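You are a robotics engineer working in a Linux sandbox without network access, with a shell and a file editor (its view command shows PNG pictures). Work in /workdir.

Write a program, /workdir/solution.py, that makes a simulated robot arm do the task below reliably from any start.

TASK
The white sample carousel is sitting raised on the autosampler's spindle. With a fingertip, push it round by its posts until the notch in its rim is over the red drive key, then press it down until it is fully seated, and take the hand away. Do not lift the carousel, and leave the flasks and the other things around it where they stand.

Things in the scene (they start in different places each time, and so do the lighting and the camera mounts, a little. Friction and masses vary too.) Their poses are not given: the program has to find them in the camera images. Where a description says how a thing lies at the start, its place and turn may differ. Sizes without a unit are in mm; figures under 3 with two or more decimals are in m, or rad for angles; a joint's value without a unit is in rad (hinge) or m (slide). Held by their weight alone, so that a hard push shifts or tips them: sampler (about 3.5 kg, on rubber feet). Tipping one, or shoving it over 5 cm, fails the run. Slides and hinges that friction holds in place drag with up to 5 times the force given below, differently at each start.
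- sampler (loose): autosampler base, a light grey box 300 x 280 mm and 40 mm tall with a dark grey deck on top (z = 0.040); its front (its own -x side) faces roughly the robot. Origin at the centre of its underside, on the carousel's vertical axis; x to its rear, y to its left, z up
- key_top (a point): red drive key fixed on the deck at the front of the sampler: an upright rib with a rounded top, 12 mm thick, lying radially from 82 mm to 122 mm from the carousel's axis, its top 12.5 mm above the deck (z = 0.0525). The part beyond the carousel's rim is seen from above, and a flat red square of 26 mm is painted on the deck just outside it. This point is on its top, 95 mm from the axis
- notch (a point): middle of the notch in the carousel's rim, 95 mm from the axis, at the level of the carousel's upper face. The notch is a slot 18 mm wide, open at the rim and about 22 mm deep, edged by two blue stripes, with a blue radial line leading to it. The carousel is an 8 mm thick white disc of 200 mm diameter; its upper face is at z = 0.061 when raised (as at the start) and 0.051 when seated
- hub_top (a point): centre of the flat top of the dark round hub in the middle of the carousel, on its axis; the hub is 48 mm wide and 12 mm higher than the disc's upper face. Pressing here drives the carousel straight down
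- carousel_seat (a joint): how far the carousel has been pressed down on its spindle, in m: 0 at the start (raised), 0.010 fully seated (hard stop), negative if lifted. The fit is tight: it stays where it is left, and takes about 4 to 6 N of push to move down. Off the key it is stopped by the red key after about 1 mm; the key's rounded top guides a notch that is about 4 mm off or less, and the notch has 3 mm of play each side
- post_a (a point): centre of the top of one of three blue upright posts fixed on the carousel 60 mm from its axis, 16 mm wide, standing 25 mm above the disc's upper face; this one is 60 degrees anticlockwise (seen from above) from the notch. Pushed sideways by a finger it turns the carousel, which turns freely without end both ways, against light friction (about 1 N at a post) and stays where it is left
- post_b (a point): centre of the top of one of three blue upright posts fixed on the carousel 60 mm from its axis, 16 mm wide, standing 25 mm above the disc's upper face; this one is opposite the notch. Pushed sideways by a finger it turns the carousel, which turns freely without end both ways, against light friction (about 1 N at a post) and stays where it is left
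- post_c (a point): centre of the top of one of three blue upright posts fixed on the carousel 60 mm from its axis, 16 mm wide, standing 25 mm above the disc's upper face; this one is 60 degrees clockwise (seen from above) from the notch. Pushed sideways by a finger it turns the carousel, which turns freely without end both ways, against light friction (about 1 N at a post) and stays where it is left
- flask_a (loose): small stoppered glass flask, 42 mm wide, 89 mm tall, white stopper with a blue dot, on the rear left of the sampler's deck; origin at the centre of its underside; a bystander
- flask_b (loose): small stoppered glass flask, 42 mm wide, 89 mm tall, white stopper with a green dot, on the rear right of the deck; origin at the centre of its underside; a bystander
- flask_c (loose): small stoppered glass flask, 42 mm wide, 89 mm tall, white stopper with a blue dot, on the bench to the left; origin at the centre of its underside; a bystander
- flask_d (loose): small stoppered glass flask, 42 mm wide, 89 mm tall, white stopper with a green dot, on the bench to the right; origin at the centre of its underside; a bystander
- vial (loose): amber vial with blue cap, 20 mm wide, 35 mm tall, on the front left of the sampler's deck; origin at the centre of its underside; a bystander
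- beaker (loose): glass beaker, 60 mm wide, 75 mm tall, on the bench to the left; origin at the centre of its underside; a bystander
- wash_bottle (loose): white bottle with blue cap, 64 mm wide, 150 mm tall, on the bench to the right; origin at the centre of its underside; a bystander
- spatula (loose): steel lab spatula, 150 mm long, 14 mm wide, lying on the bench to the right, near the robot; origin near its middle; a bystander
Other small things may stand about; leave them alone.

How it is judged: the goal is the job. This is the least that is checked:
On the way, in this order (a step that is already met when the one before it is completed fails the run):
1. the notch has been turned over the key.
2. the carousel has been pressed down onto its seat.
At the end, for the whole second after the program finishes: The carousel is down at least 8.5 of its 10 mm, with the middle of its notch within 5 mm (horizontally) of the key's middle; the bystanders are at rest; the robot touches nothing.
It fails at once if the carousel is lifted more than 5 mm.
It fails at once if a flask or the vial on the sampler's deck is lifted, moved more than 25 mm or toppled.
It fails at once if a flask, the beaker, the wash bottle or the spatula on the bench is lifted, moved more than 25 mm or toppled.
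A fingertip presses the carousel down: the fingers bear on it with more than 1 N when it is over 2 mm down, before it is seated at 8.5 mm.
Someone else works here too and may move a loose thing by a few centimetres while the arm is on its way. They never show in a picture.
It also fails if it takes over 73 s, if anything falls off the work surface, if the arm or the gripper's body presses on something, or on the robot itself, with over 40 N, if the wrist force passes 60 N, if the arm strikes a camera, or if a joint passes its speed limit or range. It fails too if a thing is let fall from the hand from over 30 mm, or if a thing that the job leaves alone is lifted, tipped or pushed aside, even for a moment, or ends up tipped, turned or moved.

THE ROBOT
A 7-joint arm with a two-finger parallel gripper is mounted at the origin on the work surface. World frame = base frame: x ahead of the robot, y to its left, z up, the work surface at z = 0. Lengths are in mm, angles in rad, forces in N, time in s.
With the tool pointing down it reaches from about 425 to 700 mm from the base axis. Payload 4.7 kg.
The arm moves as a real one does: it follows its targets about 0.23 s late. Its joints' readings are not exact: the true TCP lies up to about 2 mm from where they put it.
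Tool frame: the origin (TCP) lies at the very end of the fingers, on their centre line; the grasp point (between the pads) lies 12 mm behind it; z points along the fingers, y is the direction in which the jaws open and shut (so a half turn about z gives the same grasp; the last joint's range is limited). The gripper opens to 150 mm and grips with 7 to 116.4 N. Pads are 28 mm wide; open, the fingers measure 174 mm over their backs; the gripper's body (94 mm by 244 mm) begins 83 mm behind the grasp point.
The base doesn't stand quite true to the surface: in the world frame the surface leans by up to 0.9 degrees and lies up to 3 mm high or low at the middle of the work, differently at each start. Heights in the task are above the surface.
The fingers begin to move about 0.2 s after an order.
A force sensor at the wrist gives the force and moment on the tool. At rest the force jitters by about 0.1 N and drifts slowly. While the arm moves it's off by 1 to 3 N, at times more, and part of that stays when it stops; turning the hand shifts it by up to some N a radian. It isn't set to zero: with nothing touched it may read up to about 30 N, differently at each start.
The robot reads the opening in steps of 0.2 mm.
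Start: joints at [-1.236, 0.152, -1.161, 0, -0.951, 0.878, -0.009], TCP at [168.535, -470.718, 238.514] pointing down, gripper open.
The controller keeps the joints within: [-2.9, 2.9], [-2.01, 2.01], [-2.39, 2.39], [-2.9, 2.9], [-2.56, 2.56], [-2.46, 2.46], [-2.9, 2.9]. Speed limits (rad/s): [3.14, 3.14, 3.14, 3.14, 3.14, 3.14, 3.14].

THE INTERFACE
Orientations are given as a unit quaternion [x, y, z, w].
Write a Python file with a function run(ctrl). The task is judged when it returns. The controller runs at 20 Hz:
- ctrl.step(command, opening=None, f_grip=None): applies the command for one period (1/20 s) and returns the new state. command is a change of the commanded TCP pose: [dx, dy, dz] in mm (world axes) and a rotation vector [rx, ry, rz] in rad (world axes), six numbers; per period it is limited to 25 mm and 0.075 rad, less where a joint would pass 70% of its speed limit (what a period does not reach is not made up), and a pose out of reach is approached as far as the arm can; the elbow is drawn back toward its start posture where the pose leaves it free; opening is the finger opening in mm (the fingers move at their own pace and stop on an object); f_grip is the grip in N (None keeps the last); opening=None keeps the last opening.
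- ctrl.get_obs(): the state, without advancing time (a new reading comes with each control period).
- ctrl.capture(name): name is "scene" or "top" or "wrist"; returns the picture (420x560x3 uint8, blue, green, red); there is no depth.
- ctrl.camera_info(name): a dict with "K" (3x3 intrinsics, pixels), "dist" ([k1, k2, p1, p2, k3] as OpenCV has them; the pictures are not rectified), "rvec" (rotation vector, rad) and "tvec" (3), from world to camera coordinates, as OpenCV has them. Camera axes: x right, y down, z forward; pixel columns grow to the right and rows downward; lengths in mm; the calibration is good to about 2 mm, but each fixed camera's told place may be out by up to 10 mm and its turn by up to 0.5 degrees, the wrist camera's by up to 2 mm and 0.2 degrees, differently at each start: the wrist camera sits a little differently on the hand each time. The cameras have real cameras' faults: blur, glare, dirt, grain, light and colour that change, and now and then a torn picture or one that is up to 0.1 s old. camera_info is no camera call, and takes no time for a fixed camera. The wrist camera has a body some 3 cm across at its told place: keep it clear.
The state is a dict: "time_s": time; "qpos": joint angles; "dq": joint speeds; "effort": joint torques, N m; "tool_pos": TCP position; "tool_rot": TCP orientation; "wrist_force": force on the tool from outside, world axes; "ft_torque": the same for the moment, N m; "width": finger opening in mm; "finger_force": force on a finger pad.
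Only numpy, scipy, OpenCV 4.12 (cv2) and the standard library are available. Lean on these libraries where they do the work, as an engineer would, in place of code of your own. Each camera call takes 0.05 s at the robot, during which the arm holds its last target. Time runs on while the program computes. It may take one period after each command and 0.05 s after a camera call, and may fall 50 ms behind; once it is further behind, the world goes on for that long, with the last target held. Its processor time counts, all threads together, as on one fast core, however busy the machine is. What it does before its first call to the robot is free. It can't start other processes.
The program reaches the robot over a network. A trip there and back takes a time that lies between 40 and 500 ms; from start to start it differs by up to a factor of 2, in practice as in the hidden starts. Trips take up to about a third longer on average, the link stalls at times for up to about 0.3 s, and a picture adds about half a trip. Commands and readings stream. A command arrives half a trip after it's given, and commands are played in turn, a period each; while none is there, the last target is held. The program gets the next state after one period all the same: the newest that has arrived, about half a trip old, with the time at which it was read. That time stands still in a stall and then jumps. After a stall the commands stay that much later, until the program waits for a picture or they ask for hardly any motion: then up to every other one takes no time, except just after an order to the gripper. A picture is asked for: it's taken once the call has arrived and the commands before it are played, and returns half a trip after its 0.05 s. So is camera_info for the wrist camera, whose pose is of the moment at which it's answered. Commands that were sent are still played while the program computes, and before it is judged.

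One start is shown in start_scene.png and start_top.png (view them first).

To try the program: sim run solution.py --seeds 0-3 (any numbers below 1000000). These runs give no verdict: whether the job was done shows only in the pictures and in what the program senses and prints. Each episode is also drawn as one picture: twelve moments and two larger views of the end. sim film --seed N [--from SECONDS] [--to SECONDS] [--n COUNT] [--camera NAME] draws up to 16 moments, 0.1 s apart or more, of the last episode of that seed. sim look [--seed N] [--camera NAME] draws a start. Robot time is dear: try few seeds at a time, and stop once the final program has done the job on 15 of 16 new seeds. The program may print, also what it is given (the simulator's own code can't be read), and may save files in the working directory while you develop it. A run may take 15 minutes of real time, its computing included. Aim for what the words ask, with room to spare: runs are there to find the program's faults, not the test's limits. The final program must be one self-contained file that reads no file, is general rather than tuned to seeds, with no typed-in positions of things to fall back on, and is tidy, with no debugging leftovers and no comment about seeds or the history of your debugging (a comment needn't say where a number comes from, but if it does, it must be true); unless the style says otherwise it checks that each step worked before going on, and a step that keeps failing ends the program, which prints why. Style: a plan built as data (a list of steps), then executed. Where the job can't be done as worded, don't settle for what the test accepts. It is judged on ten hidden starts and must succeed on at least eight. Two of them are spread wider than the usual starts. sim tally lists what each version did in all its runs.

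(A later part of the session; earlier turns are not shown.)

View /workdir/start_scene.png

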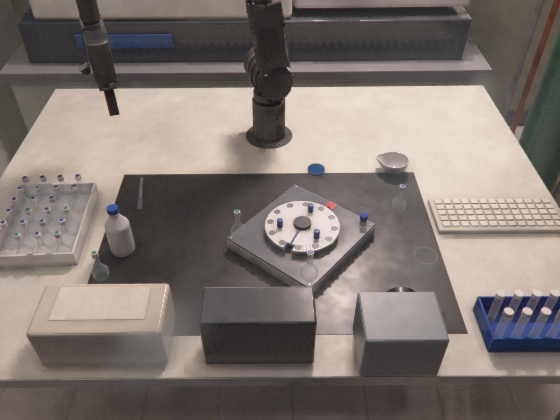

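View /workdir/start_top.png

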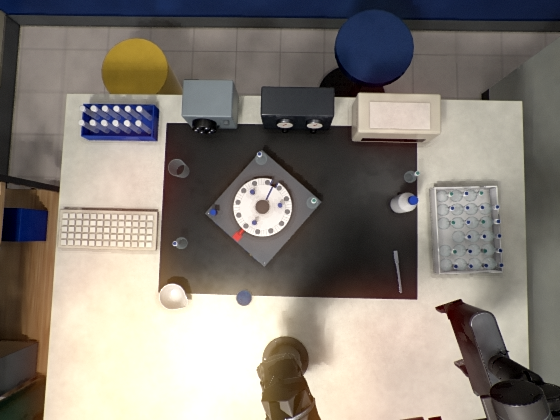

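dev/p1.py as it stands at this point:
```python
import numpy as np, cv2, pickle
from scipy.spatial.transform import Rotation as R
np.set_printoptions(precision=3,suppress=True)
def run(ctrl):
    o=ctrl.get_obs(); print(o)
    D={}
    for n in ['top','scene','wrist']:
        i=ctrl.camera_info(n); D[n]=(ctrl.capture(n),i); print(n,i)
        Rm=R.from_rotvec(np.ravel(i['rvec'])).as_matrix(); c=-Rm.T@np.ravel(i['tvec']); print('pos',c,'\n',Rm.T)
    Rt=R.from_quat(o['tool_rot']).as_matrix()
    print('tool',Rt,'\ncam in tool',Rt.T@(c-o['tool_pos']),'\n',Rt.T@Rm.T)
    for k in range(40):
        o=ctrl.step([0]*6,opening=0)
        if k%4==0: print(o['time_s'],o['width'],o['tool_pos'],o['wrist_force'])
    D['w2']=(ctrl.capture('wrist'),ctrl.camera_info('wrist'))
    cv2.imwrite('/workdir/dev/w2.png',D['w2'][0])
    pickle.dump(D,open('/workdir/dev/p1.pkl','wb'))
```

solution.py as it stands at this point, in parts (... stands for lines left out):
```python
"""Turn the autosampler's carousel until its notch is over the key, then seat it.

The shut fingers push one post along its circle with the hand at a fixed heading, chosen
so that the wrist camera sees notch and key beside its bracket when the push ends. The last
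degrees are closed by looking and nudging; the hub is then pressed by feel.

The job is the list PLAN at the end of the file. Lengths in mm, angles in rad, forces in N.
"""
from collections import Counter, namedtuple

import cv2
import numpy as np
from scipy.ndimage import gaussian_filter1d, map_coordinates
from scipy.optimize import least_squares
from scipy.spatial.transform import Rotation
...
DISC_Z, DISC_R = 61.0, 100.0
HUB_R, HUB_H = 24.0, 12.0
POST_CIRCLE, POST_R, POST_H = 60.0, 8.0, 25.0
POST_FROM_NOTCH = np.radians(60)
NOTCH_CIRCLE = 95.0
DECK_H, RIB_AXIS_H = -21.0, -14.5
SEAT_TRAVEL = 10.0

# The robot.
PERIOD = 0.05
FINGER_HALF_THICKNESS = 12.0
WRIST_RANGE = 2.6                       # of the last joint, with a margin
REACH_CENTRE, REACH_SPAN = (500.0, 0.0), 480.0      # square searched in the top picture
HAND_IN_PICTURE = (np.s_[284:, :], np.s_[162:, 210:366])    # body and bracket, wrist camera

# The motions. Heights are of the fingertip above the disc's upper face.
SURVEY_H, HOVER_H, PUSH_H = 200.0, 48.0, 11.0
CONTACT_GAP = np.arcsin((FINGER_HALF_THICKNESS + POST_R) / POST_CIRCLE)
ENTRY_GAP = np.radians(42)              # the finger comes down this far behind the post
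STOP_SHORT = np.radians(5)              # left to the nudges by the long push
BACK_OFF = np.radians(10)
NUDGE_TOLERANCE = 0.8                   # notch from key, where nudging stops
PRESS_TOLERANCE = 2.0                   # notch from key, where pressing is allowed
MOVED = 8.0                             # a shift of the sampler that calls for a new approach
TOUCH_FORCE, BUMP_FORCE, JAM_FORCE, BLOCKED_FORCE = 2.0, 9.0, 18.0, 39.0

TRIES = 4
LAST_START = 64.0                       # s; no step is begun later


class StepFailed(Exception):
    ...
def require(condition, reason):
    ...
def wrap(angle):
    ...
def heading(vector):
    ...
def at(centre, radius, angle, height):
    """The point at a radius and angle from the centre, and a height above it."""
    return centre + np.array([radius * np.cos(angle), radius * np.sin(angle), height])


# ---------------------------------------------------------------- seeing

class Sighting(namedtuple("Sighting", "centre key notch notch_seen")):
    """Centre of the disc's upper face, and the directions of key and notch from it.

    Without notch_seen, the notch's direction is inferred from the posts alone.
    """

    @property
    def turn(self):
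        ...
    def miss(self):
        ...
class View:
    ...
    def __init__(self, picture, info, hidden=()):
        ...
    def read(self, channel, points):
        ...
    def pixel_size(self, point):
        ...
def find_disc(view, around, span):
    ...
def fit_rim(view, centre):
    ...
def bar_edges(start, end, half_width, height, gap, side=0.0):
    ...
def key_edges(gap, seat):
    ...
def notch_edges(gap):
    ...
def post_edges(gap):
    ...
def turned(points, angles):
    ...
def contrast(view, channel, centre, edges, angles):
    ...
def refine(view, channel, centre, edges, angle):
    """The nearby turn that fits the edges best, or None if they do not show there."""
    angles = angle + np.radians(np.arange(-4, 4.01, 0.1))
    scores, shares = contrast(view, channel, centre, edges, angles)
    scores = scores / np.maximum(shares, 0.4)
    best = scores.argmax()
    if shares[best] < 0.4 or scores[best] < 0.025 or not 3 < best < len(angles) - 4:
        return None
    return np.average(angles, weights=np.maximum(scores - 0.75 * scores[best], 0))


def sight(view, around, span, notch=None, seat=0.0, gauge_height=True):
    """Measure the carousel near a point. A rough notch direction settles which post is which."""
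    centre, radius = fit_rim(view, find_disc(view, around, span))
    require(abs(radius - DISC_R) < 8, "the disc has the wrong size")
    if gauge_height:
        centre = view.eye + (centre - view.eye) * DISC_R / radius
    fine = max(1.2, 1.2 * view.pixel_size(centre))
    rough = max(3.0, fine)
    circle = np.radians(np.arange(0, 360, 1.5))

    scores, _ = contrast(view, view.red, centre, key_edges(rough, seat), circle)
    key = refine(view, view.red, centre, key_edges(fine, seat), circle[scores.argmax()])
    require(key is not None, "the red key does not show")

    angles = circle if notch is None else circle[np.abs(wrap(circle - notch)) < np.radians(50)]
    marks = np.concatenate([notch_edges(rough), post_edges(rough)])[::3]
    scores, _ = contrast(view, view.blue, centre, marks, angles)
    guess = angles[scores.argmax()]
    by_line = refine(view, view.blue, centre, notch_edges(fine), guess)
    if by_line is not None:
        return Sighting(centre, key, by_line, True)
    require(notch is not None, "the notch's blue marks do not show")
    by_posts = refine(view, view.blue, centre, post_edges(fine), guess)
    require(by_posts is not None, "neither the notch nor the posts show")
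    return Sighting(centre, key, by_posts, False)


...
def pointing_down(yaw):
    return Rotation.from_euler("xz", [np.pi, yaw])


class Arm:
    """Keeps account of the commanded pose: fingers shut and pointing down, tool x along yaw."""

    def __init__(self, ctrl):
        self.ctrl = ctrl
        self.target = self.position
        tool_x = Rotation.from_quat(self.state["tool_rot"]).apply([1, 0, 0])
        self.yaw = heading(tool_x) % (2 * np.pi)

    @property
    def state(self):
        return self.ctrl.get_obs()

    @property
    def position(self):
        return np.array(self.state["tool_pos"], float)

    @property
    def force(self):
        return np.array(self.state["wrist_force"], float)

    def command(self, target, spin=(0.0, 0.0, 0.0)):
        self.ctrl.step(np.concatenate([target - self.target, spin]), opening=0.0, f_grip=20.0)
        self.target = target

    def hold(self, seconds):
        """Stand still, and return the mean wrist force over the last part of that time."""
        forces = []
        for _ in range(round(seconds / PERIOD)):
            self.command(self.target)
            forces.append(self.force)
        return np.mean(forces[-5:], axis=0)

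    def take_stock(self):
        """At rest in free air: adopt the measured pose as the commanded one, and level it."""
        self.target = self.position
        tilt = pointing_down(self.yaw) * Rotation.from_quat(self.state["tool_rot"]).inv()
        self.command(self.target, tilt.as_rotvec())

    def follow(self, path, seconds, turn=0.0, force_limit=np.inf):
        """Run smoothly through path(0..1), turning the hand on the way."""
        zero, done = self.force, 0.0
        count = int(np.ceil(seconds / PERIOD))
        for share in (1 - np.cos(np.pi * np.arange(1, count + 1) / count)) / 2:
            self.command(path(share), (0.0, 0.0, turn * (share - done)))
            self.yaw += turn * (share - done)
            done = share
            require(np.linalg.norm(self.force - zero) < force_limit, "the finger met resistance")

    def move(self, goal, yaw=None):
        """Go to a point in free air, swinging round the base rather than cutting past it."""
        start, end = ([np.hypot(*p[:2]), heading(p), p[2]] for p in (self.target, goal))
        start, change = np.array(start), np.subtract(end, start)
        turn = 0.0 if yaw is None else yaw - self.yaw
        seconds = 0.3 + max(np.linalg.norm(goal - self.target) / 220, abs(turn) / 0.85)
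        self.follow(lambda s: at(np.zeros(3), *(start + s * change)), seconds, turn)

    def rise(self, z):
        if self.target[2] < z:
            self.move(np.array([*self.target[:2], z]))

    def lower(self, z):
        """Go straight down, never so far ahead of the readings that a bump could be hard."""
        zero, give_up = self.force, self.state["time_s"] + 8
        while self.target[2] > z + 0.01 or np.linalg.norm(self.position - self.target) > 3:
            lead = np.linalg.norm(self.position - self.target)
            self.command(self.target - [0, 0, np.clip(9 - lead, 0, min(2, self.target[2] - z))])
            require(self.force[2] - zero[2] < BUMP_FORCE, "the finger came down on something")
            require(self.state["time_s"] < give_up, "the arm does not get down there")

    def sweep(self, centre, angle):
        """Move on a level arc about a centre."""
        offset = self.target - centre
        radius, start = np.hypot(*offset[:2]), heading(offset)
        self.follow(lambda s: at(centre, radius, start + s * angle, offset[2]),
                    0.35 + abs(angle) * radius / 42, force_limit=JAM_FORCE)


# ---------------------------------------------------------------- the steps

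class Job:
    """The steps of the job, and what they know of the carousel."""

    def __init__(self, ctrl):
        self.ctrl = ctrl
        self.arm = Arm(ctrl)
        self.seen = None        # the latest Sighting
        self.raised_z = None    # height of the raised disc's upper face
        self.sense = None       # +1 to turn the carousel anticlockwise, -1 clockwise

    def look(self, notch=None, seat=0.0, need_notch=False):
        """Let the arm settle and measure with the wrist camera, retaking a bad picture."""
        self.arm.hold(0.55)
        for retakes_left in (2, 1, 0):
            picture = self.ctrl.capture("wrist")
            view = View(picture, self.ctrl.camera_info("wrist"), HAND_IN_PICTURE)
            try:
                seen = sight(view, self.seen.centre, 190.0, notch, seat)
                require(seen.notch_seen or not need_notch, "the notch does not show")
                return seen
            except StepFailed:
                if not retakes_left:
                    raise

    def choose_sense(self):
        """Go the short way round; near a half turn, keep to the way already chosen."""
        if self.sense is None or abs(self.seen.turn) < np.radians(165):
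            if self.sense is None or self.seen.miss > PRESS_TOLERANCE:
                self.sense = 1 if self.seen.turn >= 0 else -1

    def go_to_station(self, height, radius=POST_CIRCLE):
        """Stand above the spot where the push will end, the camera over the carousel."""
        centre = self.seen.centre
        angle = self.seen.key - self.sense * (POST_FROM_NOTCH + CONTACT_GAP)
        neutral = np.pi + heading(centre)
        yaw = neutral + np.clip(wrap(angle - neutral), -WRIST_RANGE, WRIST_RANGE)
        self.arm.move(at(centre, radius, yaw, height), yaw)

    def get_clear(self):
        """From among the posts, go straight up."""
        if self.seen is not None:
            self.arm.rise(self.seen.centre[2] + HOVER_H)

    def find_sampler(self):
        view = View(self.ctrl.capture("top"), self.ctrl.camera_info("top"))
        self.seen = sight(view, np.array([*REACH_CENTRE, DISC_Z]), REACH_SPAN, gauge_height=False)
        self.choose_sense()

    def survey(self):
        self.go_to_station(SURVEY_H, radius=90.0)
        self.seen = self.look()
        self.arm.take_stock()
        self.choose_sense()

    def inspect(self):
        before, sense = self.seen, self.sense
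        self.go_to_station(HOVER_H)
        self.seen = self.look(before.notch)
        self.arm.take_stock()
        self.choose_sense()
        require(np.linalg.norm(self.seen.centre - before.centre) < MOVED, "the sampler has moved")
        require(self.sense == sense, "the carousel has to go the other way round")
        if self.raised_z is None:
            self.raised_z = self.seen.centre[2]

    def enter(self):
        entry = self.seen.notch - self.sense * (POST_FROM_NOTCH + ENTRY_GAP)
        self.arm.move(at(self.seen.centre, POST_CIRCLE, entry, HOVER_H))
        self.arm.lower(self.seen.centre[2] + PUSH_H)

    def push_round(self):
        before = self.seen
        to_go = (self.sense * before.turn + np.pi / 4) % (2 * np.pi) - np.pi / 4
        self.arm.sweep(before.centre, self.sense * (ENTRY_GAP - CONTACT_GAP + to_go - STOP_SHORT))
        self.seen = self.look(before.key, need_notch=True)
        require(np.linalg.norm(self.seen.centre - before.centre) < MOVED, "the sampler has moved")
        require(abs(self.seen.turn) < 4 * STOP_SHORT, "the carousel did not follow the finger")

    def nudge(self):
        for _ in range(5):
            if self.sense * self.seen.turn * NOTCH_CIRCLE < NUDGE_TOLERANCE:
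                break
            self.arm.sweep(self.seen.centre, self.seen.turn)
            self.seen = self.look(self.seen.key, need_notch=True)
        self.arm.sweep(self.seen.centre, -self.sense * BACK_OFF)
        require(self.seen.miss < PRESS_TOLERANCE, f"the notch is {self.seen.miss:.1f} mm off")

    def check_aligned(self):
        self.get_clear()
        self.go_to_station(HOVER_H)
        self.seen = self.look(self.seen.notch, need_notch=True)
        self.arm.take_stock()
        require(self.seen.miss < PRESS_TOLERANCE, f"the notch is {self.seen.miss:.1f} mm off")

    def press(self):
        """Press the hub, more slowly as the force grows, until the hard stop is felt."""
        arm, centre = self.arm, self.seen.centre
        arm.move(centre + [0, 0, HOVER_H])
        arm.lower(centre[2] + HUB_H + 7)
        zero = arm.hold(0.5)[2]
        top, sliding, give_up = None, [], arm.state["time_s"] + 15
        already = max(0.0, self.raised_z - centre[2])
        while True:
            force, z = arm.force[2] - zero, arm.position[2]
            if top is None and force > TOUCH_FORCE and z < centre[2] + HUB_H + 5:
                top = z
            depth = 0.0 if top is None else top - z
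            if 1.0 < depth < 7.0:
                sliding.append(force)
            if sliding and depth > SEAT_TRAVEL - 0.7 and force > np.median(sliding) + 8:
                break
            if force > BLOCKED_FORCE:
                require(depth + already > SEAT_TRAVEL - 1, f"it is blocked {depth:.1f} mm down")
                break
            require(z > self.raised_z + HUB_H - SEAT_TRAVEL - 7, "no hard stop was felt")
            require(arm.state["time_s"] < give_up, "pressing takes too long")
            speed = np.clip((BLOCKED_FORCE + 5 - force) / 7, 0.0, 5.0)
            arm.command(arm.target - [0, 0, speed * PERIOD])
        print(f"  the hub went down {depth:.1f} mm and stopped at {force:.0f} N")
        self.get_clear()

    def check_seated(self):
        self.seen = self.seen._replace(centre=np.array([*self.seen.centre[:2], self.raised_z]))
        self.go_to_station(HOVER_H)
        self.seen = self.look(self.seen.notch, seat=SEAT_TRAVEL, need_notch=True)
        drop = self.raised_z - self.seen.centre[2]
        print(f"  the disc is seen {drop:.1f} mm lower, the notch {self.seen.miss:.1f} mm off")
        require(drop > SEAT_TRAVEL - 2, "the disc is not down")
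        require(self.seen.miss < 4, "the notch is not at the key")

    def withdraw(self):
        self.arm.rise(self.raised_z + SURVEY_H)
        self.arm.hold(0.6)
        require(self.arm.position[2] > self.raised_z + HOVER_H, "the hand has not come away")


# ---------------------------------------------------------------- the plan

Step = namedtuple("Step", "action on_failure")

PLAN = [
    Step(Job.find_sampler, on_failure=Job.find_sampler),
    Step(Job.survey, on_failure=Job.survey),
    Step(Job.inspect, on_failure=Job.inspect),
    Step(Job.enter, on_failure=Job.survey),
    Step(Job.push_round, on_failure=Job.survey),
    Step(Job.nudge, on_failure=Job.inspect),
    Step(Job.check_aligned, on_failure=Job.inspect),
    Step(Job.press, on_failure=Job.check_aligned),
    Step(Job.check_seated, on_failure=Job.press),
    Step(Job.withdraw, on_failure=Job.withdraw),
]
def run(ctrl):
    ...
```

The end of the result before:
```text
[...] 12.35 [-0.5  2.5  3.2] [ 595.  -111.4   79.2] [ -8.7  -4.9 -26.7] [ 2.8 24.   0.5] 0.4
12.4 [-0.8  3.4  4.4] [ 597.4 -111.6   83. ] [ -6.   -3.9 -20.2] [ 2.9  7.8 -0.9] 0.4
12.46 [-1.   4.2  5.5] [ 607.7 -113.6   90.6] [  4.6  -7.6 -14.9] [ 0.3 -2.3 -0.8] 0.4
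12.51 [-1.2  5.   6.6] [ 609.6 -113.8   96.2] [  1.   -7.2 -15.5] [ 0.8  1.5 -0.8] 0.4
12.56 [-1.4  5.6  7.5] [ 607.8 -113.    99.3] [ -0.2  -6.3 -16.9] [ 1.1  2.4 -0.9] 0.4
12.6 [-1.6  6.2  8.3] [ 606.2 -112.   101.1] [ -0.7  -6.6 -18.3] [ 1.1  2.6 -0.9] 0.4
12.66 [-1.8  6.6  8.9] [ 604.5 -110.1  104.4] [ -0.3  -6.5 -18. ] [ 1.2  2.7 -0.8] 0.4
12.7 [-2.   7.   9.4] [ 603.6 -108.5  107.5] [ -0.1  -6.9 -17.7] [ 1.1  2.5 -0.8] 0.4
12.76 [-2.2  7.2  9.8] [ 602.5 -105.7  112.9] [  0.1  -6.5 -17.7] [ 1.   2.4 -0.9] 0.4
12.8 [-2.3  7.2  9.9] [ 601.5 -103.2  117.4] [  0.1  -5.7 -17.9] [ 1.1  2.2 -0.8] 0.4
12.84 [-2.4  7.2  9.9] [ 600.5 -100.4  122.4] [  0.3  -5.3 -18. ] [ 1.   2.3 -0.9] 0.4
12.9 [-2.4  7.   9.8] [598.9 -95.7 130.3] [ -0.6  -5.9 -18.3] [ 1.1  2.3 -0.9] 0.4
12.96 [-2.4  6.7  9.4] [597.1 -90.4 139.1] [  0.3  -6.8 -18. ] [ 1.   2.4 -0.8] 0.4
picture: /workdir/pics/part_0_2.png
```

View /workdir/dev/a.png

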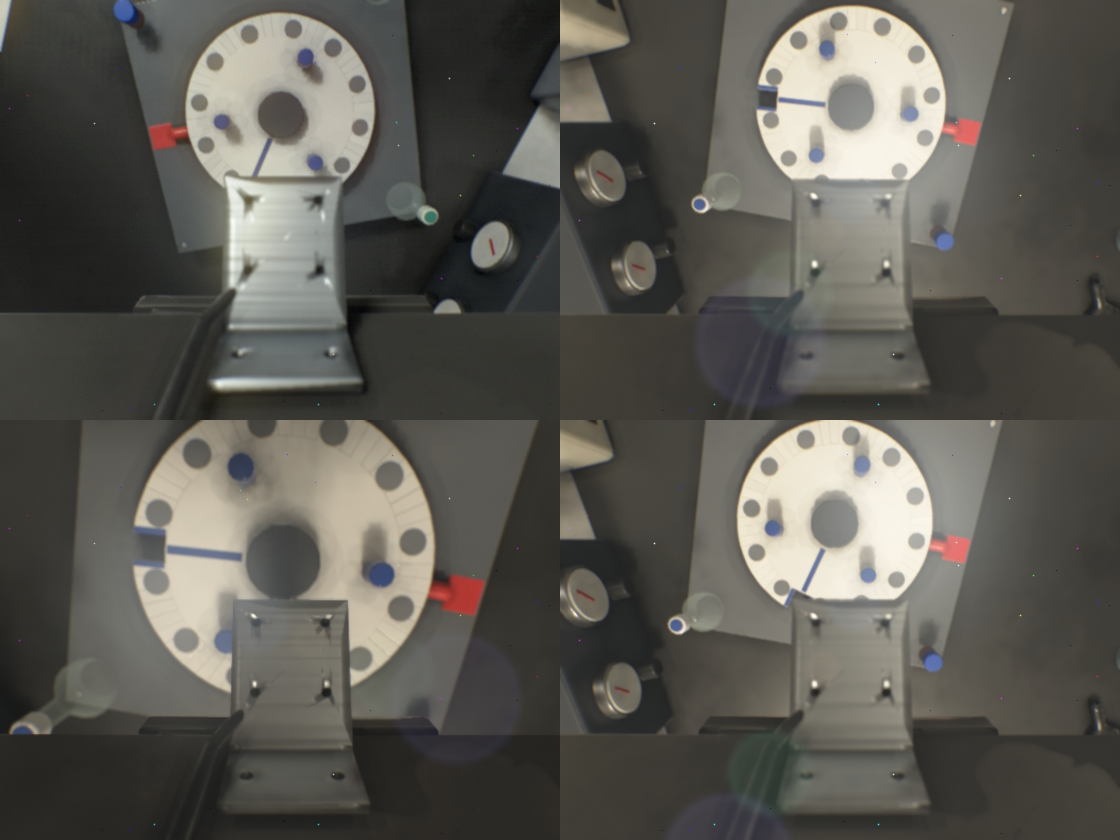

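```bash
cd /workdir; python3 - <<'E'
s=open('solution.py').read()
def rep(a,b):
    global s
    assert s.count(a)==1,a
    s=s.replace(a,b)
def between(a,b,new):
    global s
    i=s.index(a); j=s.index(b,i); s=s[:i]+new+s[j:]
between('The shut fingers push','The job is','''The back of the shut fingers pushes one post round. The hand turns with the carousel, so it
stays square to the post and cannot wedge on it, and the wrist camera has notch and key in
view beside its bracket when the push ends. The last degrees are closed by looking and
nudging; the hub is then pressed by feel.

''')
between('SURVEY_H, HOVER_H','STOP_SHORT','''SURVEY_H, HOVER_H, PUSH_H = 240.0, 48.0, 12.0
RUN_UP = np.radians(20)                 # the finger comes down this far short of the post
''')
rep('BACK_OFF = np.radians(10)','BACK_OFF = np.radians(14)')
rep('2.0, 9.0, 18.0, 39.0','2.0, 9.0, 20.0, 39.0')
between('class Sighting','    @property','''class Sighting(namedtuple("Sighting", "centre key notch key_seen notch_seen")):
    """Centre of the disc's upper face, and the directions of key and notch from it.

    A key that was not seen keeps its earlier direction; a notch that was not seen is
    inferred from the posts.
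    """

''')
between('def sight(','# -------','''def sight(view, around, span, key=None, notch=None, seat=0.0, gauge_height=True):
    """Measure the carousel near a point. A rough notch direction settles which post is which."""
    centre, radius = fit_rim(view, find_disc(view, around, span))
    require(abs(radius - DISC_R) < 8, "the disc has the wrong size")
    if gauge_height:
        centre = view.eye + (centre - view.eye) * DISC_R / radius
    fine = max(1.2, 1.2 * view.pixel_size(centre))
    rough = max(3.0, fine)

    def near(angle):
        circle = np.radians(np.arange(0, 360, 1.5))
        return circle if angle is None else circle[np.abs(wrap(circle - angle)) < np.radians(50)]

    angles = near(key)
    scores, _ = contrast(view, view.red, centre, key_edges(rough, seat), angles)
    by_key = refine(view, view.red, centre, key_edges(fine, seat), angles[scores.argmax()])
    require(by_key is not None or key is not None, "the red key does not show")

    angles = near(notch)
    marks = np.concatenate([notch_edges(rough), post_edges(rough)])[::3]
    scores, _ = contrast(view, view.blue, centre, marks, angles)
    guess = angles[scores.argmax()]
    by_marks = refine(view, view.blue, centre, notch_edges(fine), guess)
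    by_posts = refine(view, view.blue, centre, post_edges(fine), guess)
    require(by_marks is not None or by_posts is not None, "neither notch nor posts show")
    return Sighting(centre, key if by_key is None else by_key,
                    by_posts if by_marks is None else by_marks,
                    by_key is not None, by_marks is not None)


''')
rep('np.maximum(shares, 0.4)','np.maximum(shares, 0.3)'); rep('shares[best] < 0.4','shares[best] < 0.3')
between('    def sweep(','# -------','''    def sweep(self, centre, angle, force_limit=np.inf):
        """Turn the hand, as if it were fixed to the carousel, about an upright axis."""
        offset = self.target - centre
        radius, start = np.hypot(*offset[:2]), heading(offset)
        self.follow(lambda s: at(centre, radius, start + s * angle, offset[2]),
                    0.4 + abs(angle) / 0.65, angle, force_limit)


''')
between('        self.sense = None ','    def press(','''        self.sense = None       # +1 to turn the carousel anticlockwise, -1 clockwise
        self.engaged = False    # whether the finger may be bearing on a post

    def look(self, notch=None, seat=0.0, need_both=True):
        """Let the arm settle and measure with the wrist camera, retaking a bad picture."""
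        self.arm.hold(0.55)
        for retakes_left in (2, 1, 0):
            picture = self.ctrl.capture("wrist")
            view = View(picture, self.ctrl.camera_info("wrist"), HAND_IN_PICTURE)
            try:
                self.seen = sight(view, self.seen.centre, 190.0, self.seen.key, notch, seat)
                require(self.seen.key_seen or not need_both, "the red key does not show")
                require(self.seen.notch_seen or not need_both, "the notch does not show")
                return
            except StepFailed:
                if not retakes_left:
                    raise

    def wrist_angle(self, yaw):
        """How far a heading of the hand is from the middle of the last joint's range."""
        return wrap(yaw - np.pi - heading(self.seen.centre))

    def reachable_yaw(self, yaw):
        wrist = np.clip(self.wrist_angle(yaw), -WRIST_RANGE, WRIST_RANGE)
        return np.pi + heading(self.seen.centre) + wrist

    def to_go(self, sense):
        """The turn still to make in one sense; a notch within tolerance needs none."""
        slack = PRESS_TOLERANCE / NOTCH_CIRCLE
        return (sense * self.seen.turn + slack) % (2 * np.pi) - slack

    def view_from(self, height, radius, side):
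        """Put the camera over the carousel, with the key beside the camera's bracket."""
        yaw = self.reachable_yaw(self.seen.key + side * np.pi / 2)
        self.arm.move(at(self.seen.centre, radius, yaw, height), yaw)

    def go_over_entry(self):
        """Hover a run-up behind the post that leads the notch, the finger's back towards it."""
        yaw = (self.reachable_yaw(self.seen.key + self.sense * POST_FROM_NOTCH)
               - self.sense * (self.to_go(self.sense) + RUN_UP))
        post = at(self.seen.centre, POST_CIRCLE, yaw, HOVER_H)
        behind = yaw - self.sense * np.pi / 2
        self.arm.move(at(post, POST_R + FINGER_HALF_THICKNESS, behind, 0.0), yaw)

    def get_clear(self):
        """Go up from among the posts, first backing off so as not to drag the carousel up."""
        if self.engaged:
            self.engaged = False
            self.arm.sweep(self.seen.centre, -self.sense * BACK_OFF)
            self.arm.hold(0.2)
        if self.seen is not None:
            self.arm.rise(self.seen.centre[2] + HOVER_H)

    def require_unmoved(self, before):
        require(np.linalg.norm(self.seen.centre - before.centre) < MOVED, "the sampler has moved")

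    def find_sampler(self):
        view = View(self.ctrl.capture("top"), self.ctrl.camera_info("top"))
        self.seen = sight(view, np.array([*REACH_CENTRE, DISC_Z]), REACH_SPAN, gauge_height=False)
        self.choose_way()

    def survey(self):
        self.view_from(SURVEY_H, 100.0, -self.sense)
        self.look()
        self.arm.take_stock()

    def choose_way(self):
        """Take the shorter of the ways round that the last joint can follow."""
        def fits(sense):
            end = self.wrist_angle(self.seen.key + sense * POST_FROM_NOTCH)
            start = end - sense * (self.to_go(sense) + RUN_UP)
            return max(abs(start), abs(end)) < WRIST_RANGE
        ways = [sense for sense in (1, -1) if fits(sense)]
        require(ways, "the wrist cannot follow either way round")
        self.sense = min(ways, key=self.to_go)

    def inspect(self):
        before = self.seen
        self.go_over_entry()
        self.look(before.notch, need_both=False)
        self.arm.take_stock()
        self.require_unmoved(before)
        require(abs(wrap(self.seen.notch - before.notch)) < STOP_SHORT, "the carousel has turned")
        if before.miss < 4 * PRESS_TOLERANCE:
            self.seen = before._replace(centre=self.seen.centre)

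    def enter(self):
        self.go_over_entry()
        self.arm.lower(self.seen.centre[2] + PUSH_H)

    def push_round(self):
        before, self.engaged = self.seen, True
        angle = RUN_UP + self.to_go(self.sense) - STOP_SHORT
        self.arm.sweep(before.centre, self.sense * angle, JAM_FORCE)
        self.look(before.key)
        self.require_unmoved(before)
        require(abs(self.seen.turn) < 4 * STOP_SHORT, "the carousel did not follow the finger")

    def nudge(self):
        for _ in range(6):
            if self.sense * self.seen.turn * NOTCH_CIRCLE < NUDGE_TOLERANCE:
                break
            self.arm.sweep(self.seen.centre, self.seen.turn, JAM_FORCE)
            self.look(self.seen.key)
        require(self.seen.miss < PRESS_TOLERANCE, f"the notch is {self.seen.miss:.1f} mm off")

    def check_aligned(self):
        self.get_clear()
        self.view_from(HOVER_H, 70.0, self.sense)
        self.look(self.seen.notch)
        self.arm.take_stock()
        if self.raised_z is None:
            self.raised_z = self.seen.centre[2]
        require(self.seen.miss < PRESS_TOLERANCE, f"the notch is {self.seen.miss:.1f} mm off")

''')
rep('''        self.go_to_station(HOVER_H)
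        self.seen = self.look(self.seen.notch, seat=SEAT_TRAVEL, need_notch=True)
''','''        self.view_from(HOVER_H, 70.0, self.sense)
        self.look(self.seen.notch, seat=SEAT_TRAVEL)
''')
between('    Step(Job.inspect','    Step(Job.press','''    Step(Job.choose_way, on_failure=Job.survey),
    Step(Job.inspect, on_failure=Job.survey),
    Step(Job.enter, on_failure=Job.survey),
    Step(Job.push_round, on_failure=Job.survey),
    Step(Job.nudge, on_failure=Job.choose_way),
    Step(Job.check_aligned, on_failure=Job.choose_way),
''')
open('solution.py','w').write(s)
E
sed -i 's/,r.notch_seen); return r/,r.key_seen,r.notch_seen); return r/' dev/wrap.txt
cat solution.py dev/wrap.txt > dev/w.py; sim run dev/w.py --seeds 1-2
```

```text
seed 1: ran (30.55 s, 0.08 s of it while the program computed)
  peaks (forces smoothed over 0.04 s; joint_speed as a share of its limit): {'wrist_N': 23.86, 'joint_speed': 0.35}
  printed:
      0.0 s  find_sampler
         c [541.6  73.3  61. ] key 212.76 notch 269.81 turn -57.06 True True
      0.2 s  survey
         c [546.6  57.4  61.4] key 212.37 notch 269.12 turn -56.74 True True
      5.4 s  choose_way
      5.4 s  inspect
         c [545.9  59.2  60.8] key 212.37 notch 269.50 turn -57.12 False False
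      8.1 s  enter
     10.1 s  push_round
         c [546.5  61.   60.6] key 212.56 notch 219.06 turn -6.50 True True
     13.2 s  nudge
         c [546.9  60.9  60.4] key 212.55 notch 212.79 turn -0.24 True True
     14.6 s  check_aligned
         c [548.1  60.1  60.4] key 212.55 notch 212.63 turn -0.09 True True
     18.1 s  press
      the hub went down 10.3 mm and stopped at 17 N
     25.9 s  check_seated
         c [547.7  60.5  50.8] key 212.57 notch 212.59 turn -0.02 True True
      the disc is seen 9.6 mm lower, the notch 0.0 mm off
     27.4 s  withdraw
    Done: the carousel is seated with its notch over the key.
    /workdir/dev/logs/27818.pkl
seed 2: ran (33.23 s, 0.08 s of it while the program computed)
  peaks (forces smoothed over 0.04 s; joint_speed as a share of its limit): {'wrist_N': 25.88, 'joint_speed': 0.33}
  printed:
      0.0 s  find_sampler
         c [559.4 -90.   61. ] key 157.14 notch 340.22 turn 176.92 True True
      0.3 s  survey
         c [548.4 -93.1  59.6] key 156.43 notch 340.84 turn 175.60 True True
      4.4 s  choose_way
      4.4 s  inspect
         c [549.8 -92.5  58.5] key 156.43 notch 341.21 turn 175.22 False False
      6.7 s  enter
      8.7 s  push_round
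         c [547.5 -89.8  59.1] key 156.61 notch 161.00 turn -4.39 True True
     15.3 s  nudge
         c [547.5 -89.8  59.2] key 156.63 notch 156.64 turn -0.01 True True
     16.7 s  check_aligned
         c [548.6 -88.8  58.8] key 156.57 notch 156.76 turn -0.19 True True
     20.4 s  press
      the hub went down 10.3 mm and stopped at 17 N
     28.3 s  check_seated
         c [548.3 -89.4  49.4] key 156.64 notch 156.89 turn -0.25 True True
      the disc is seen 9.4 mm lower, the notch 0.4 mm off
     29.8 s  withdraw
    Done: the carousel is seated with its notch over the key.
    /workdir/dev/logs/9075.pkl
seed 1 drawn, picture: /workdir/pics/film_6_1.png
seed 2 drawn, picture: /workdir/pics/film_6_2.png
2 run
```

```bash
cd /workdir; cat > dev/pl.py <<'E'
import pickle,cv2,numpy as np,sys
rows=[];ims=[]
for f in sys.argv[1:]:
    S,L=pickle.load(open('dev/logs/%s.pkl'%f,'rb'))
    t=np.array([o['time_s'] for d,o in L]);F=np.array([o['wrist_force'] for d,o in L]);F-=np.median(F[90:110],0);z=np.array([o['tool_pos'][2] for d,o in L])
    im=np.full((300,1680,3),255,np.uint8); X=t*1680/t[-1]
    for v in range(-10,41,10): cv2.line(im,(0,230-v*5),(1680,230-v*5),(210,210,210)); cv2.putText(im,'%d|z%d'%(v,v+60),(0,228-v*5),0,.4,(0,0,0))
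    for k in range(0,int(t[-1]),2): cv2.putText(im,str(k),(int(k*1680/t[-1]),298),0,.4,(0,0,0))
    for y,c in ((F[:,0],(0,0,255)),(F[:,1],(0,160,0)),(F[:,2],(255,0,0)),(z-60,(0,0,0))): cv2.polylines(im,[np.c_[X,230-5*y].astype(np.int32)],False,c)
    rows.append(im); W=[cv2.resize(s[1][:315],(420,236)) for s in S][-4:]; rows.append(np.hstack(W))
cv2.imwrite('dev/a.png',np.vstack(rows))
E
python3 dev/pl.py 27818 9075
```

View /workdir/dev/a.png

View /workdir/pics/film_6_2.png

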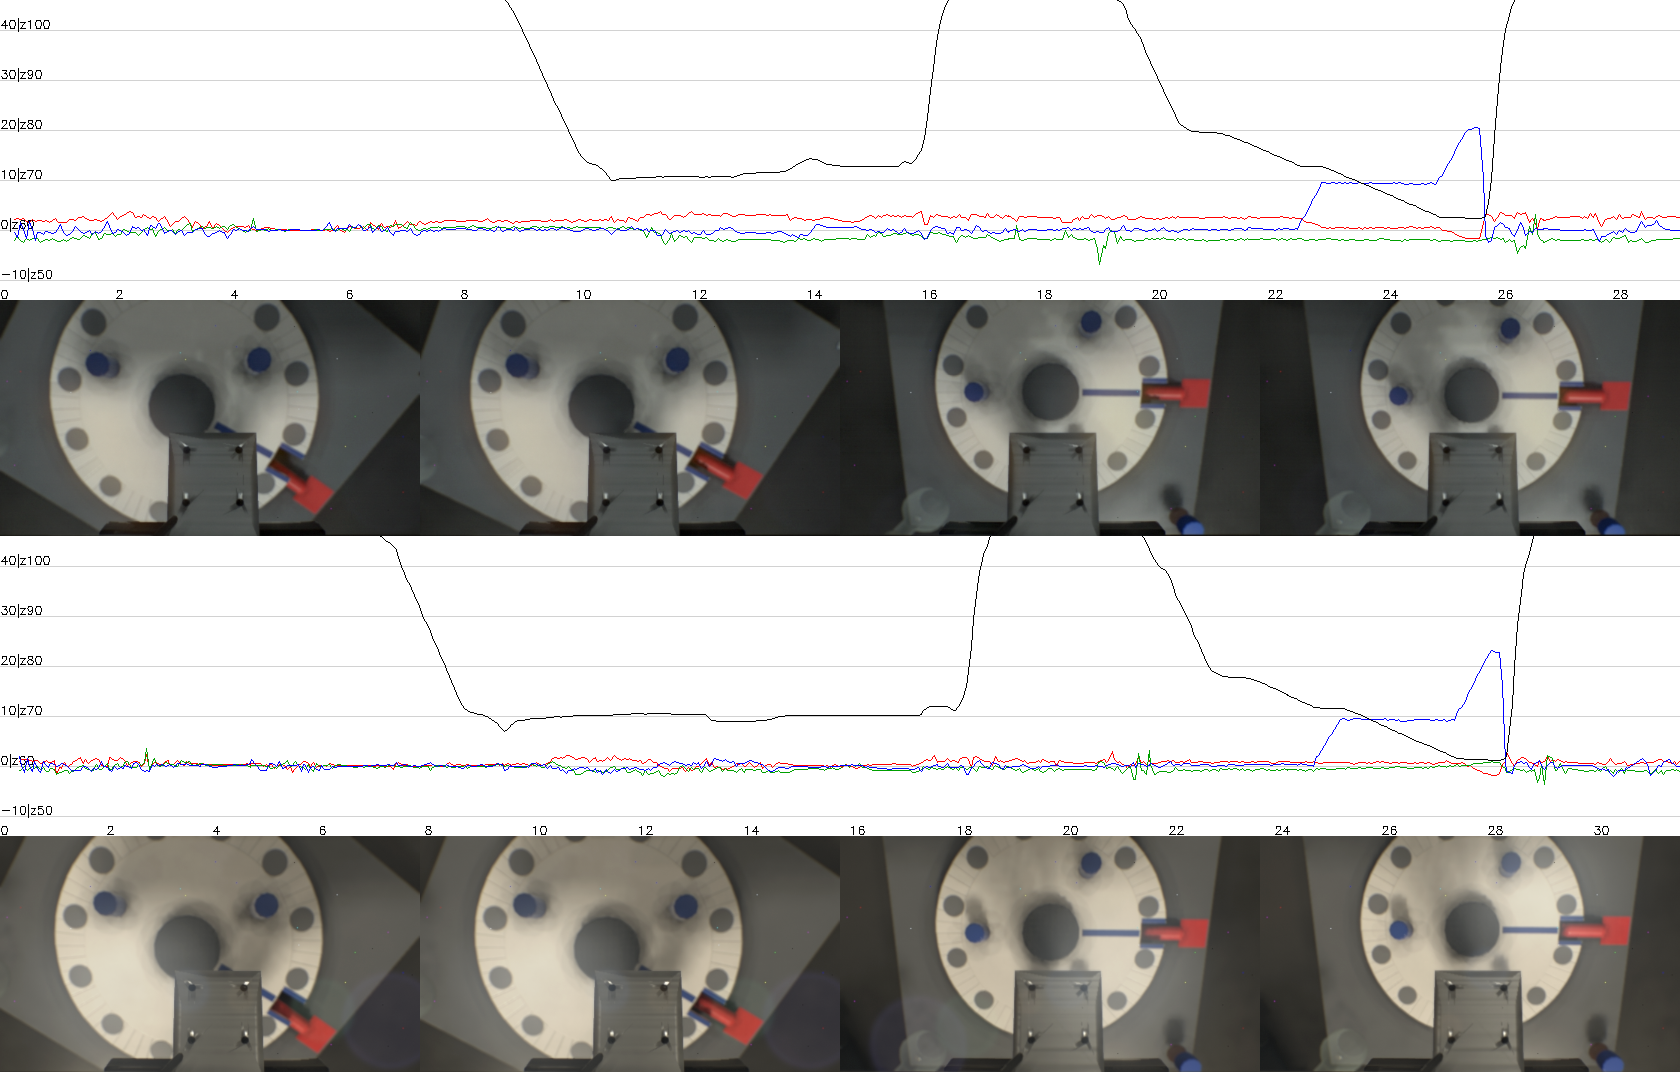

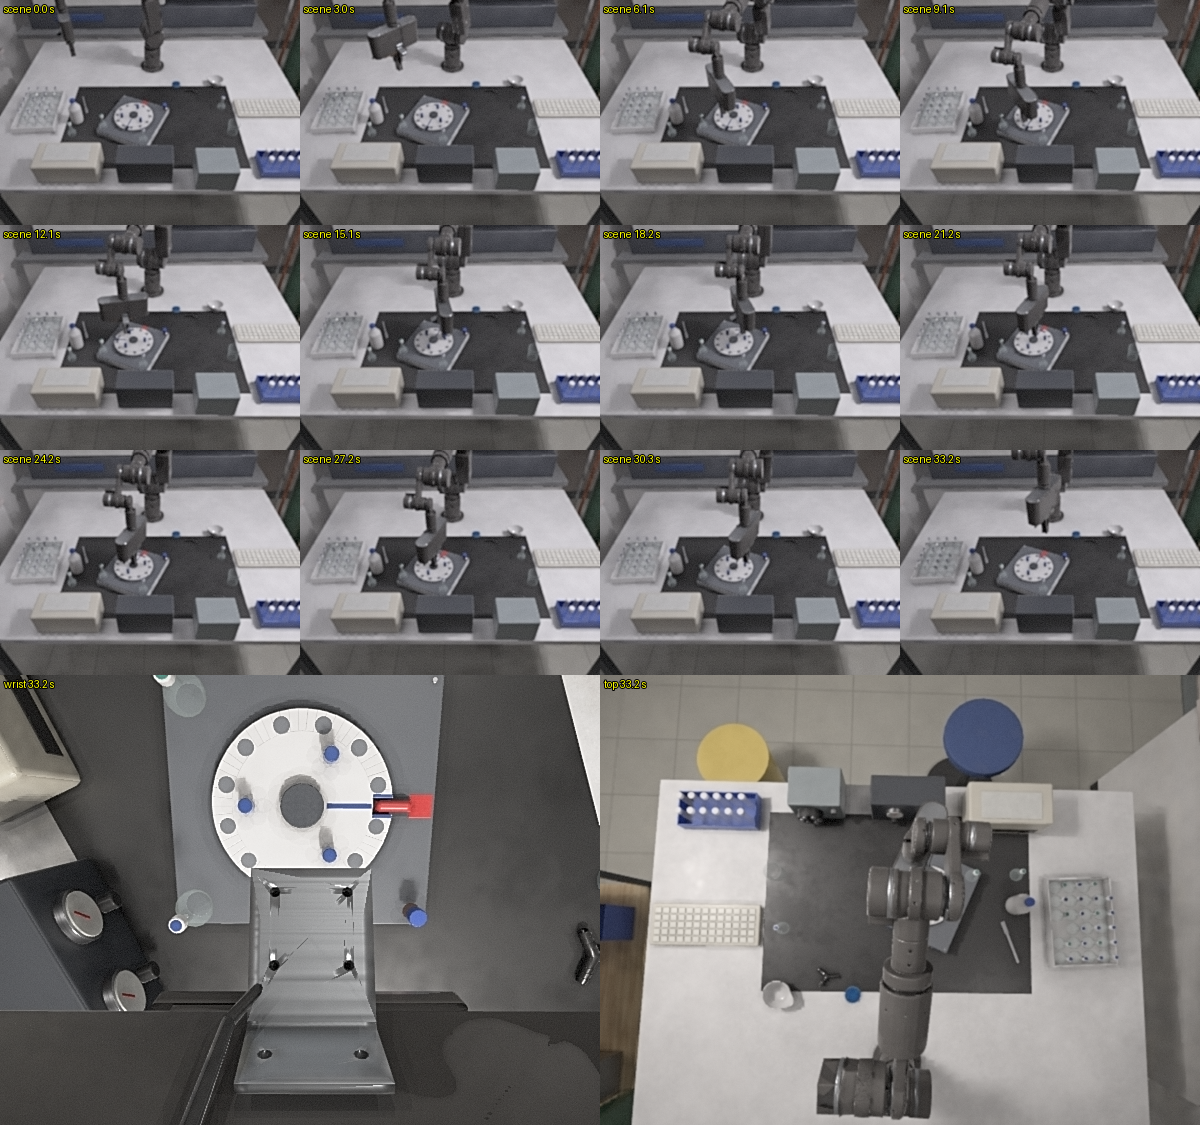

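```bash
cd /workdir; sed -i '/self.seen = self.seen._replace(centre=np.array/d' solution.py; cat solution.py dev/wrap.txt > dev/w.py; sim run dev/w.py --seeds 10-15
```

```text
seed 10: ran (30.26 s, 0.46 s of it while the program computed)
  peaks (forces smoothed over 0.04 s; joint_speed as a share of its limit): {'wrist_N': 24.48, 'joint_speed': 0.33}
  printed:
      0.0 s  find_sampler
         c [ 526.8 -159.1   61. ] key 150.48 notch 234.68 turn -84.19 True True
      0.4 s  survey
         c [ 524.  -160.7   61.8] key 150.61 notch 233.67 turn -83.06 True True
      4.5 s  choose_way
      4.5 s  inspect
         c [ 524.9 -159.3   59.8] key 150.68 notch 233.50 turn -82.82 True False
      6.7 s  enter
      8.8 s  push_round
         c [ 527.5 -158.9   60.5] key 150.78 notch 158.58 turn -7.80 True True
     12.7 s  nudge
         c [ 527.7 -159.1   60.5] key 150.72 notch 150.47 turn 0.25 True True
     14.2 s  check_aligned
         c [ 528.3 -159.8   60.6] key 150.83 notch 150.58 turn 0.25 True True
     17.7 s  press
      the hub went down 10.3 mm and stopped at 18 N
     25.4 s  check_seated
         c [ 528.1 -160.    50.9] key 150.81 notch 150.68 turn 0.12 True True
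      the disc is seen 9.7 mm lower, the notch 0.2 mm off
     26.9 s  withdraw
    Done: the carousel is seated with its notch over the key.
    /workdir/dev/logs/16751.pkl
seed 11: ran (30.83 s, 0.07 s of it while the program computed)
  peaks (forces smoothed over 0.04 s; joint_speed as a share of its limit): {'wrist_N': 24.52, 'joint_speed': 0.35}
  printed:
      0.0 s  find_sampler
         c [501.4 -46.6  61. ] key 141.56 notch 9.05 turn 132.52 True True
      0.2 s  survey
         c [510.7 -44.   59.3] key 142.35 notch 9.14 turn 133.21 True True
      4.3 s  choose_way
      4.3 s  inspect
         c [511.4 -44.2  57.7] key 142.32 notch 9.01 turn 133.31 True False
      6.4 s  enter
      8.2 s  push_round
         c [509.7 -47.9  58. ] key 142.24 notch 133.77 turn 8.48 True True
     13.4 s  nudge
         c [509.9 -48.   58. ] key 142.27 notch 142.64 turn -0.37 True True
     14.9 s  check_aligned
         c [511.  -47.9  57.5] key 142.34 notch 142.46 turn -0.12 True True
     18.3 s  press
      the hub went down 10.3 mm and stopped at 18 N
     26.2 s  check_seated
         c [510.8 -48.3  47.7] key 142.30 notch 142.37 turn -0.07 True True
      the disc is seen 9.8 mm lower, the notch 0.1 mm off
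     27.6 s  withdraw
    Done: the carousel is seated with its notch over the key.
    /workdir/dev/logs/22803.pkl
seed 12: ran (45.34 s, 0.07 s of it while the program computed)
  peaks (forces smoothed over 0.04 s; joint_speed as a share of its limit): {'wrist_N': 25.83, 'joint_speed': 0.39}
  printed:
      0.0 s  find_sampler
         c [558.3 146.   61. ] key 173.61 notch 224.49 turn -50.88 True True
      0.1 s  survey
         c [554.9 140.2  63.5] key 174.26 notch 225.29 turn -51.03 True True
      4.5 s  choose_way
      4.5 s  inspect
         c [556.2 140.1  62.5] key 174.26 notch 225.91 turn -51.66 False False
      7.3 s  enter
      9.2 s  push_round
         c [556.7 139.4  63.3] key 174.28 notch 180.25 turn -5.97 True True
     12.2 s  nudge
         c [556.4 139.2  63.1] key 174.26 notch 173.01 turn 1.26 True True
      nudge failed: the notch is 2.1 mm off
     15.1 s  choose_way
     15.1 s  inspect
         c [556.1 139.9  62.7] key 174.14 notch 173.63 turn 0.51 True False
     18.0 s  enter
     19.9 s  push_round
         c [556.5 140.   63.4] key 174.25 notch 173.54 turn 0.71 True True
     21.5 s  nudge
         c [556.7 140.2  63.4] key 174.23 notch 173.54 turn 0.69 True True
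         c [556.2 140.1  62.9] key 174.25 notch 173.53 turn 0.72 True True
         c [556.2 140.1  62.7] key 174.25 notch 173.47 turn 0.78 True True
         c [556.3 140.1  62.9] key 174.25 notch 173.49 turn 0.75 True True
         c [556.2 140.2  62.9] key 174.25 notch 173.48 turn 0.78 True True
         c [556.2 140.1  62.9] key 174.24 notch 173.50 turn 0.75 True True
     28.8 s  check_aligned
         c [556.1 139.7  62.4] key 174.31 notch 173.22 turn 1.09 True True
     32.4 s  press
      the hub went down 10.4 mm and stopped at 17 N
     40.7 s  check_seated
         c [555.5 140.1  52.7] key 174.28 notch 173.21 turn 1.08 True True
      the disc is seen 9.7 mm lower, the notch 1.8 mm off
     42.1 s  withdraw
    Done: the carousel is seated with its notch over the key.
    /workdir/dev/logs/2277.pkl
seed 13: ran (31.78 s, 0.13 s of it while the program computed)
  peaks (forces smoothed over 0.04 s; joint_speed as a share of its limit): {'wrist_N': 25.39, 'joint_speed': 0.32}
  printed:
      0.0 s  find_sampler
         c [625.8 110.9  61. ] key 187.68 notch 71.25 turn 116.43 True True
      0.3 s  survey
         c [614.3 103.7  63.8] key 187.75 notch 71.56 turn 116.19 True True
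      5.1 s  choose_way
      5.1 s  inspect
         c [613.7 103.4  62. ] key 187.72 notch 72.12 turn 115.60 True False
      7.4 s  enter
      9.3 s  push_round
         c [616.7 103.7  61.4] key 187.82 notch 180.72 turn 7.10 True True
     14.1 s  nudge
         c [616.6 104.   61.4] key 187.86 notch 188.13 turn -0.27 True True
     15.6 s  check_aligned
         c [616.9 104.3  61.3] key 187.80 notch 188.22 turn -0.42 True True
     19.1 s  press
      the hub went down 10.3 mm and stopped at 18 N
     27.1 s  check_seated
         c [616.6 103.7  50.7] key 187.68 notch 187.92 turn -0.24 True True
      the disc is seen 10.6 mm lower, the notch 0.4 mm off
     28.6 s  withdraw
    Done: the carousel is seated with its notch over the key.
    /workdir/dev/logs/20102.pkl
seed 14: ran (29.98 s, 0.07 s of it while the program computed)
  peaks (forces smoothed over 0.04 s; joint_speed as a share of its limit): {'wrist_N': 23.82, 'joint_speed': 0.34}
  printed:
      0.0 s  find_sampler
         c [499.8   9.4  61. ] key 210.99 notch 99.63 turn 111.36 True True
      0.2 s  survey
         c [499.7   0.9  62.2] key 211.08 notch 99.35 turn 111.73 True True
      4.2 s  choose_way
      4.2 s  inspect
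         c [499.8   1.5  60.9] key 211.09 notch 99.66 turn 111.43 True False
      6.2 s  enter
      8.1 s  push_round
         c [ 5.012e+02 -1.000e-01  6.120e+01] key 211.06 notch 204.41 turn 6.66 True True
     12.6 s  nudge
         c [501.2  -0.   61.2] key 211.09 notch 211.31 turn -0.22 True True
     13.9 s  check_aligned
         c [5.015e+02 1.000e-01 6.100e+01] key 211.08 notch 211.30 turn -0.22 True True
     17.5 s  press
      the hub went down 10.3 mm and stopped at 18 N
     25.4 s  check_seated
         c [501.5  -0.   51.4] key 210.98 notch 211.21 turn -0.23 True True
      the disc is seen 9.6 mm lower, the notch 0.4 mm off
     26.8 s  withdraw
    Done: the carousel is seated with its notch over the key.
    /workdir/dev/logs/8011.pkl
seed 15: ran (31.73 s, 0.23 s of it while the program computed)
  peaks (forces smoothed over 0.04 s; joint_speed as a share of its limit): {'wrist_N': 24.5, 'joint_speed': 0.33}
  printed:
      0.0 s  find_sampler
         c [523.6 200.3  61. ] key 180.95 notch 297.02 turn -116.08 True True
      0.4 s  survey
         c [519.9 193.7  62.6] key 181.10 notch 296.77 turn -115.67 True True
      4.8 s  choose_way
      4.8 s  inspect
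         c [520.5 195.5  61.6] key 181.29 notch 297.10 turn -115.81 True False
      7.1 s  enter
      9.0 s  push_round
         c [524.  197.   62.2] key 181.32 notch 188.85 turn -7.53 True True
     13.8 s  nudge
         c [523.9 196.5  62. ] key 181.29 notch 180.79 turn 0.50 True True
     15.2 s  check_aligned
         c [524.1 195.9  61.8] key 181.26 notch 180.85 turn 0.41 True True
     18.8 s  press
      the hub went down 10.3 mm and stopped at 18 N
     27.1 s  check_seated
         c [524.3 195.7  52. ] key 181.30 notch 180.79 turn 0.50 True True
      the disc is seen 9.8 mm lower, the notch 0.8 mm off
     28.6 s  withdraw
    Done: the carousel is seated with its notch over the key.
    /workdir/dev/logs/16331.pkl
seed 10 drawn, picture: /workdir/pics/film_12_10.png
seed 11 drawn, picture: /workdir/pics/film_12_11.png
seed 12 drawn, picture: /workdir/pics/film_12_12.png
seed 13 drawn, picture: /workdir/pics/film_12_13.png
seed 14 drawn, picture: /workdir/pics/film_12_14.png
seed 15 drawn, picture: /workdir/pics/film_12_15.png
6 run
```

```bash
cd /workdir; python3 - <<'E'
s=open('solution.py').read()
def rep(a,b):
    global s
    assert s.count(a)==1,a
    s=s.replace(a,b)
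def between(a,b,new):
    global s
    i=s.index(a); j=s.index(b,i); s=s[:i]+new+s[j:]
between('    def inspect(','    def push_round','''    def inspect(self):
        self.go_over_entry()
        self.confirm_still()
        self.arm.take_stock()

    def enter(self):
        self.go_over_entry()
        self.arm.lower(self.seen.centre[2] + PUSH_H)
        self.confirm_still()

''')
rep('''    def find_sampler(self):
        view = View(self.ctrl.capture("top"), self.ctrl.camera_info("top"))
''','''    def confirm_still(self):
        """Check that nothing has shifted since the last look, and refine the centre."""
        before = self.seen
        self.look(before.notch, need_both=False)
        self.require_unmoved(before)
        require(abs(wrap(self.seen.notch - before.notch)) < TURNED, "the carousel has turned")
        self.seen = before._replace(centre=self.seen.centre)

    def find_sampler(self):
        camera = next(self.fixed_cameras)
        view = View(self.ctrl.capture(camera), self.ctrl.camera_info(camera))
''')
rep('''        self.seen = None ''','''        self.fixed_cameras = cycle(["top", "scene"])
        self.seen = None ''')
rep('namedtuple\n\nimport cv2','namedtuple\nfrom itertools import cycle\n\nimport cv2')
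rep('in the top picture','with a fixed camera')
between('    def nudge(','        require(self.seen.miss','''    def nudge(self):
        """Close most of what is left each time; reach further while the post is not met."""
        slack = 0.0
        for _ in range(10):
            left = self.sense * self.seen.turn
            if left * NOTCH_CIRCLE < NUDGE_TOLERANCE:
                break
            self.arm.sweep(self.seen.centre, self.sense * (0.75 * left + slack), JAM_FORCE)
            self.look(self.seen.key)
            followed = left - self.sense * self.seen.turn > 0.2 * left
            slack = 0.0 if followed else np.radians(1)
''')
rep('NUDGE_TOLERANCE = 0.8','NUDGE_TOLERANCE = 1.0'); rep('PRESS_TOLERANCE = 2.0','PRESS_TOLERANCE = 2.5')
rep('MOVED = 8.0                             # a shift of the sampler that calls for a new approach','MOVED, TURNED = 8.0, np.radians(3)      # a shift or turn that calls for a new approach')
open('solution.py','w').write(s)
E
for s in $(seq 100 139); do sim look --seed $s --camera top; done | awk '{print $2}' > dev/lt.txt
for s in $(seq 100 119); do sim look --seed $s --camera scene; done | awk '{print $2}' > dev/ls.txt
cat > dev/t2.py <<'E'
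import sys,pickle; sys.path.insert(0,'/workdir')
from solution import *
np.set_printoptions(precision=0,suppress=True)
D=pickle.load(open('dev/p1.pkl','rb'))
def go(im,n):
    try:
        s=sight(View(im,D[n][1]),np.array([*REACH_CENTRE,61]),REACH_SPAN,gauge_height=False); return '%s key %.0f turn %.0f %s'%(s.centre[:2],np.degrees(s.key),np.degrees(s.turn),s.notch_seen)
    except StepFailed as e: return str(e)
print(go(D['top'][0],'top'),go(D['scene'][0],'scene'))
S=open('dev/ls.txt').read().split()
for k,f in enumerate(open('dev/lt.txt').read().split()):
    print(100+k,go(cv2.imread(f),'top'),' | ',go(cv2.imread(S[k]),'scene') if k<len(S) else '')
E
python3 dev/t2.py
```

```text
[542.  73.] key 213 turn -57 True [560.  60.] key 212 turn -57 True
100 [556. 139.] key 173 turn -66 True  |  [592. 110.] key 172 turn -66 True
101 [ 580. -111.] key 157 turn 175 True  |  [593. -84.] key 157 turn 176 True
102 [609.  30.] key 182 turn 96 True  |  [628.   5.] key 182 turn 95 True
103 [574. -29.] key 194 turn -80 True  |  [580. -48.] key 193 turn -80 True
104 [515. 168.] key 168 turn 169 True  |  [493. 157.] key 168 turn 170 True
105 [571. 214.] key 202 turn -136 True  |  [597. 231.] key 201 turn -137 True
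106 [564. -76.] key 171 turn 78 True  |  the rim does not fit a circle
107 [543.   4.] key 183 turn 47 True  |  the rim does not fit a circle
108 [558. -59.] key 181 turn 64 True  |  [595. -32.] key 180 turn 62 True
109 [530. 201.] key 170 turn -67 True  |  [532. 199.] key 169 turn -67 True
110 [559. 103.] key 198 turn -138 True  |  [588. 123.] key 199 turn -138 True
111 [500. -58.] key 177 turn -78 True  |  [519. -47.] key 174 turn -77 True
112 [630. 216.] key 175 turn -70 True  |  the rim does not fit a circle
113 [ 498. -170.] key 169 turn 95 True  |  [ 538. -139.] key 167 turn 95 True
114 [532. -40.] key 191 turn -52 True  |  the rim does not fit a circle
115 [542. -21.] key 197 turn -120 True  |  [561. -21.] key 196 turn -119 True
116 [611.  96.] key 189 turn 128 True  |  [610.  81.] key 186 turn 127 True
117 [ 489. -129.] key 174 turn 92 True  |  [ 532. -112.] key 173 turn 90 True
118 [477. 223.] key 175 turn 65 True  |  [490. 258.] key 170 turn 64 True
119 [486. 121.] key 150 turn 61 True  |  [494. 159.] key 149 turn 61 True
120 [594. -81.] key 204 turn -151 True  |  
121 [526. -80.] key 167 turn 63 True  |  
122 [ 530. -145.] key 155 turn -134 True  |  
123 [ 496. -212.] key 128 turn 101 True  |  
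124 [524. 174.] key 181 turn 55 True  |  
125 [556. -45.] key 141 turn 121 True  |  
126 [563. 154.] key 209 turn 141 True  |  
127 [ 488. -126.] key 208 turn 129 True  |  
128 [604.  67.] key 187 turn -151 True  |  
129 [ 527. -135.] key 215 turn 94 True  |  
130 [ 519. -174.] key 177 turn 88 True  |  
131 [554.  34.] key 151 turn -82 True  |  
132 [520.  39.] key 206 turn -160 True  |  
133 [509.   9.] key 185 turn -119 True  |  
134 [555. -70.] key 175 turn -176 True  |  
135 [ 503. -159.] key 177 turn -175 True  |  
136 [527. -91.] key 158 turn 158 True  |  
137 [ 591. -170.] key 166 turn -46 True  |  
138 [549.  14.] key 209 turn -148 True  |  
139 [511. -25.] key 167 turn 60 True  |
```

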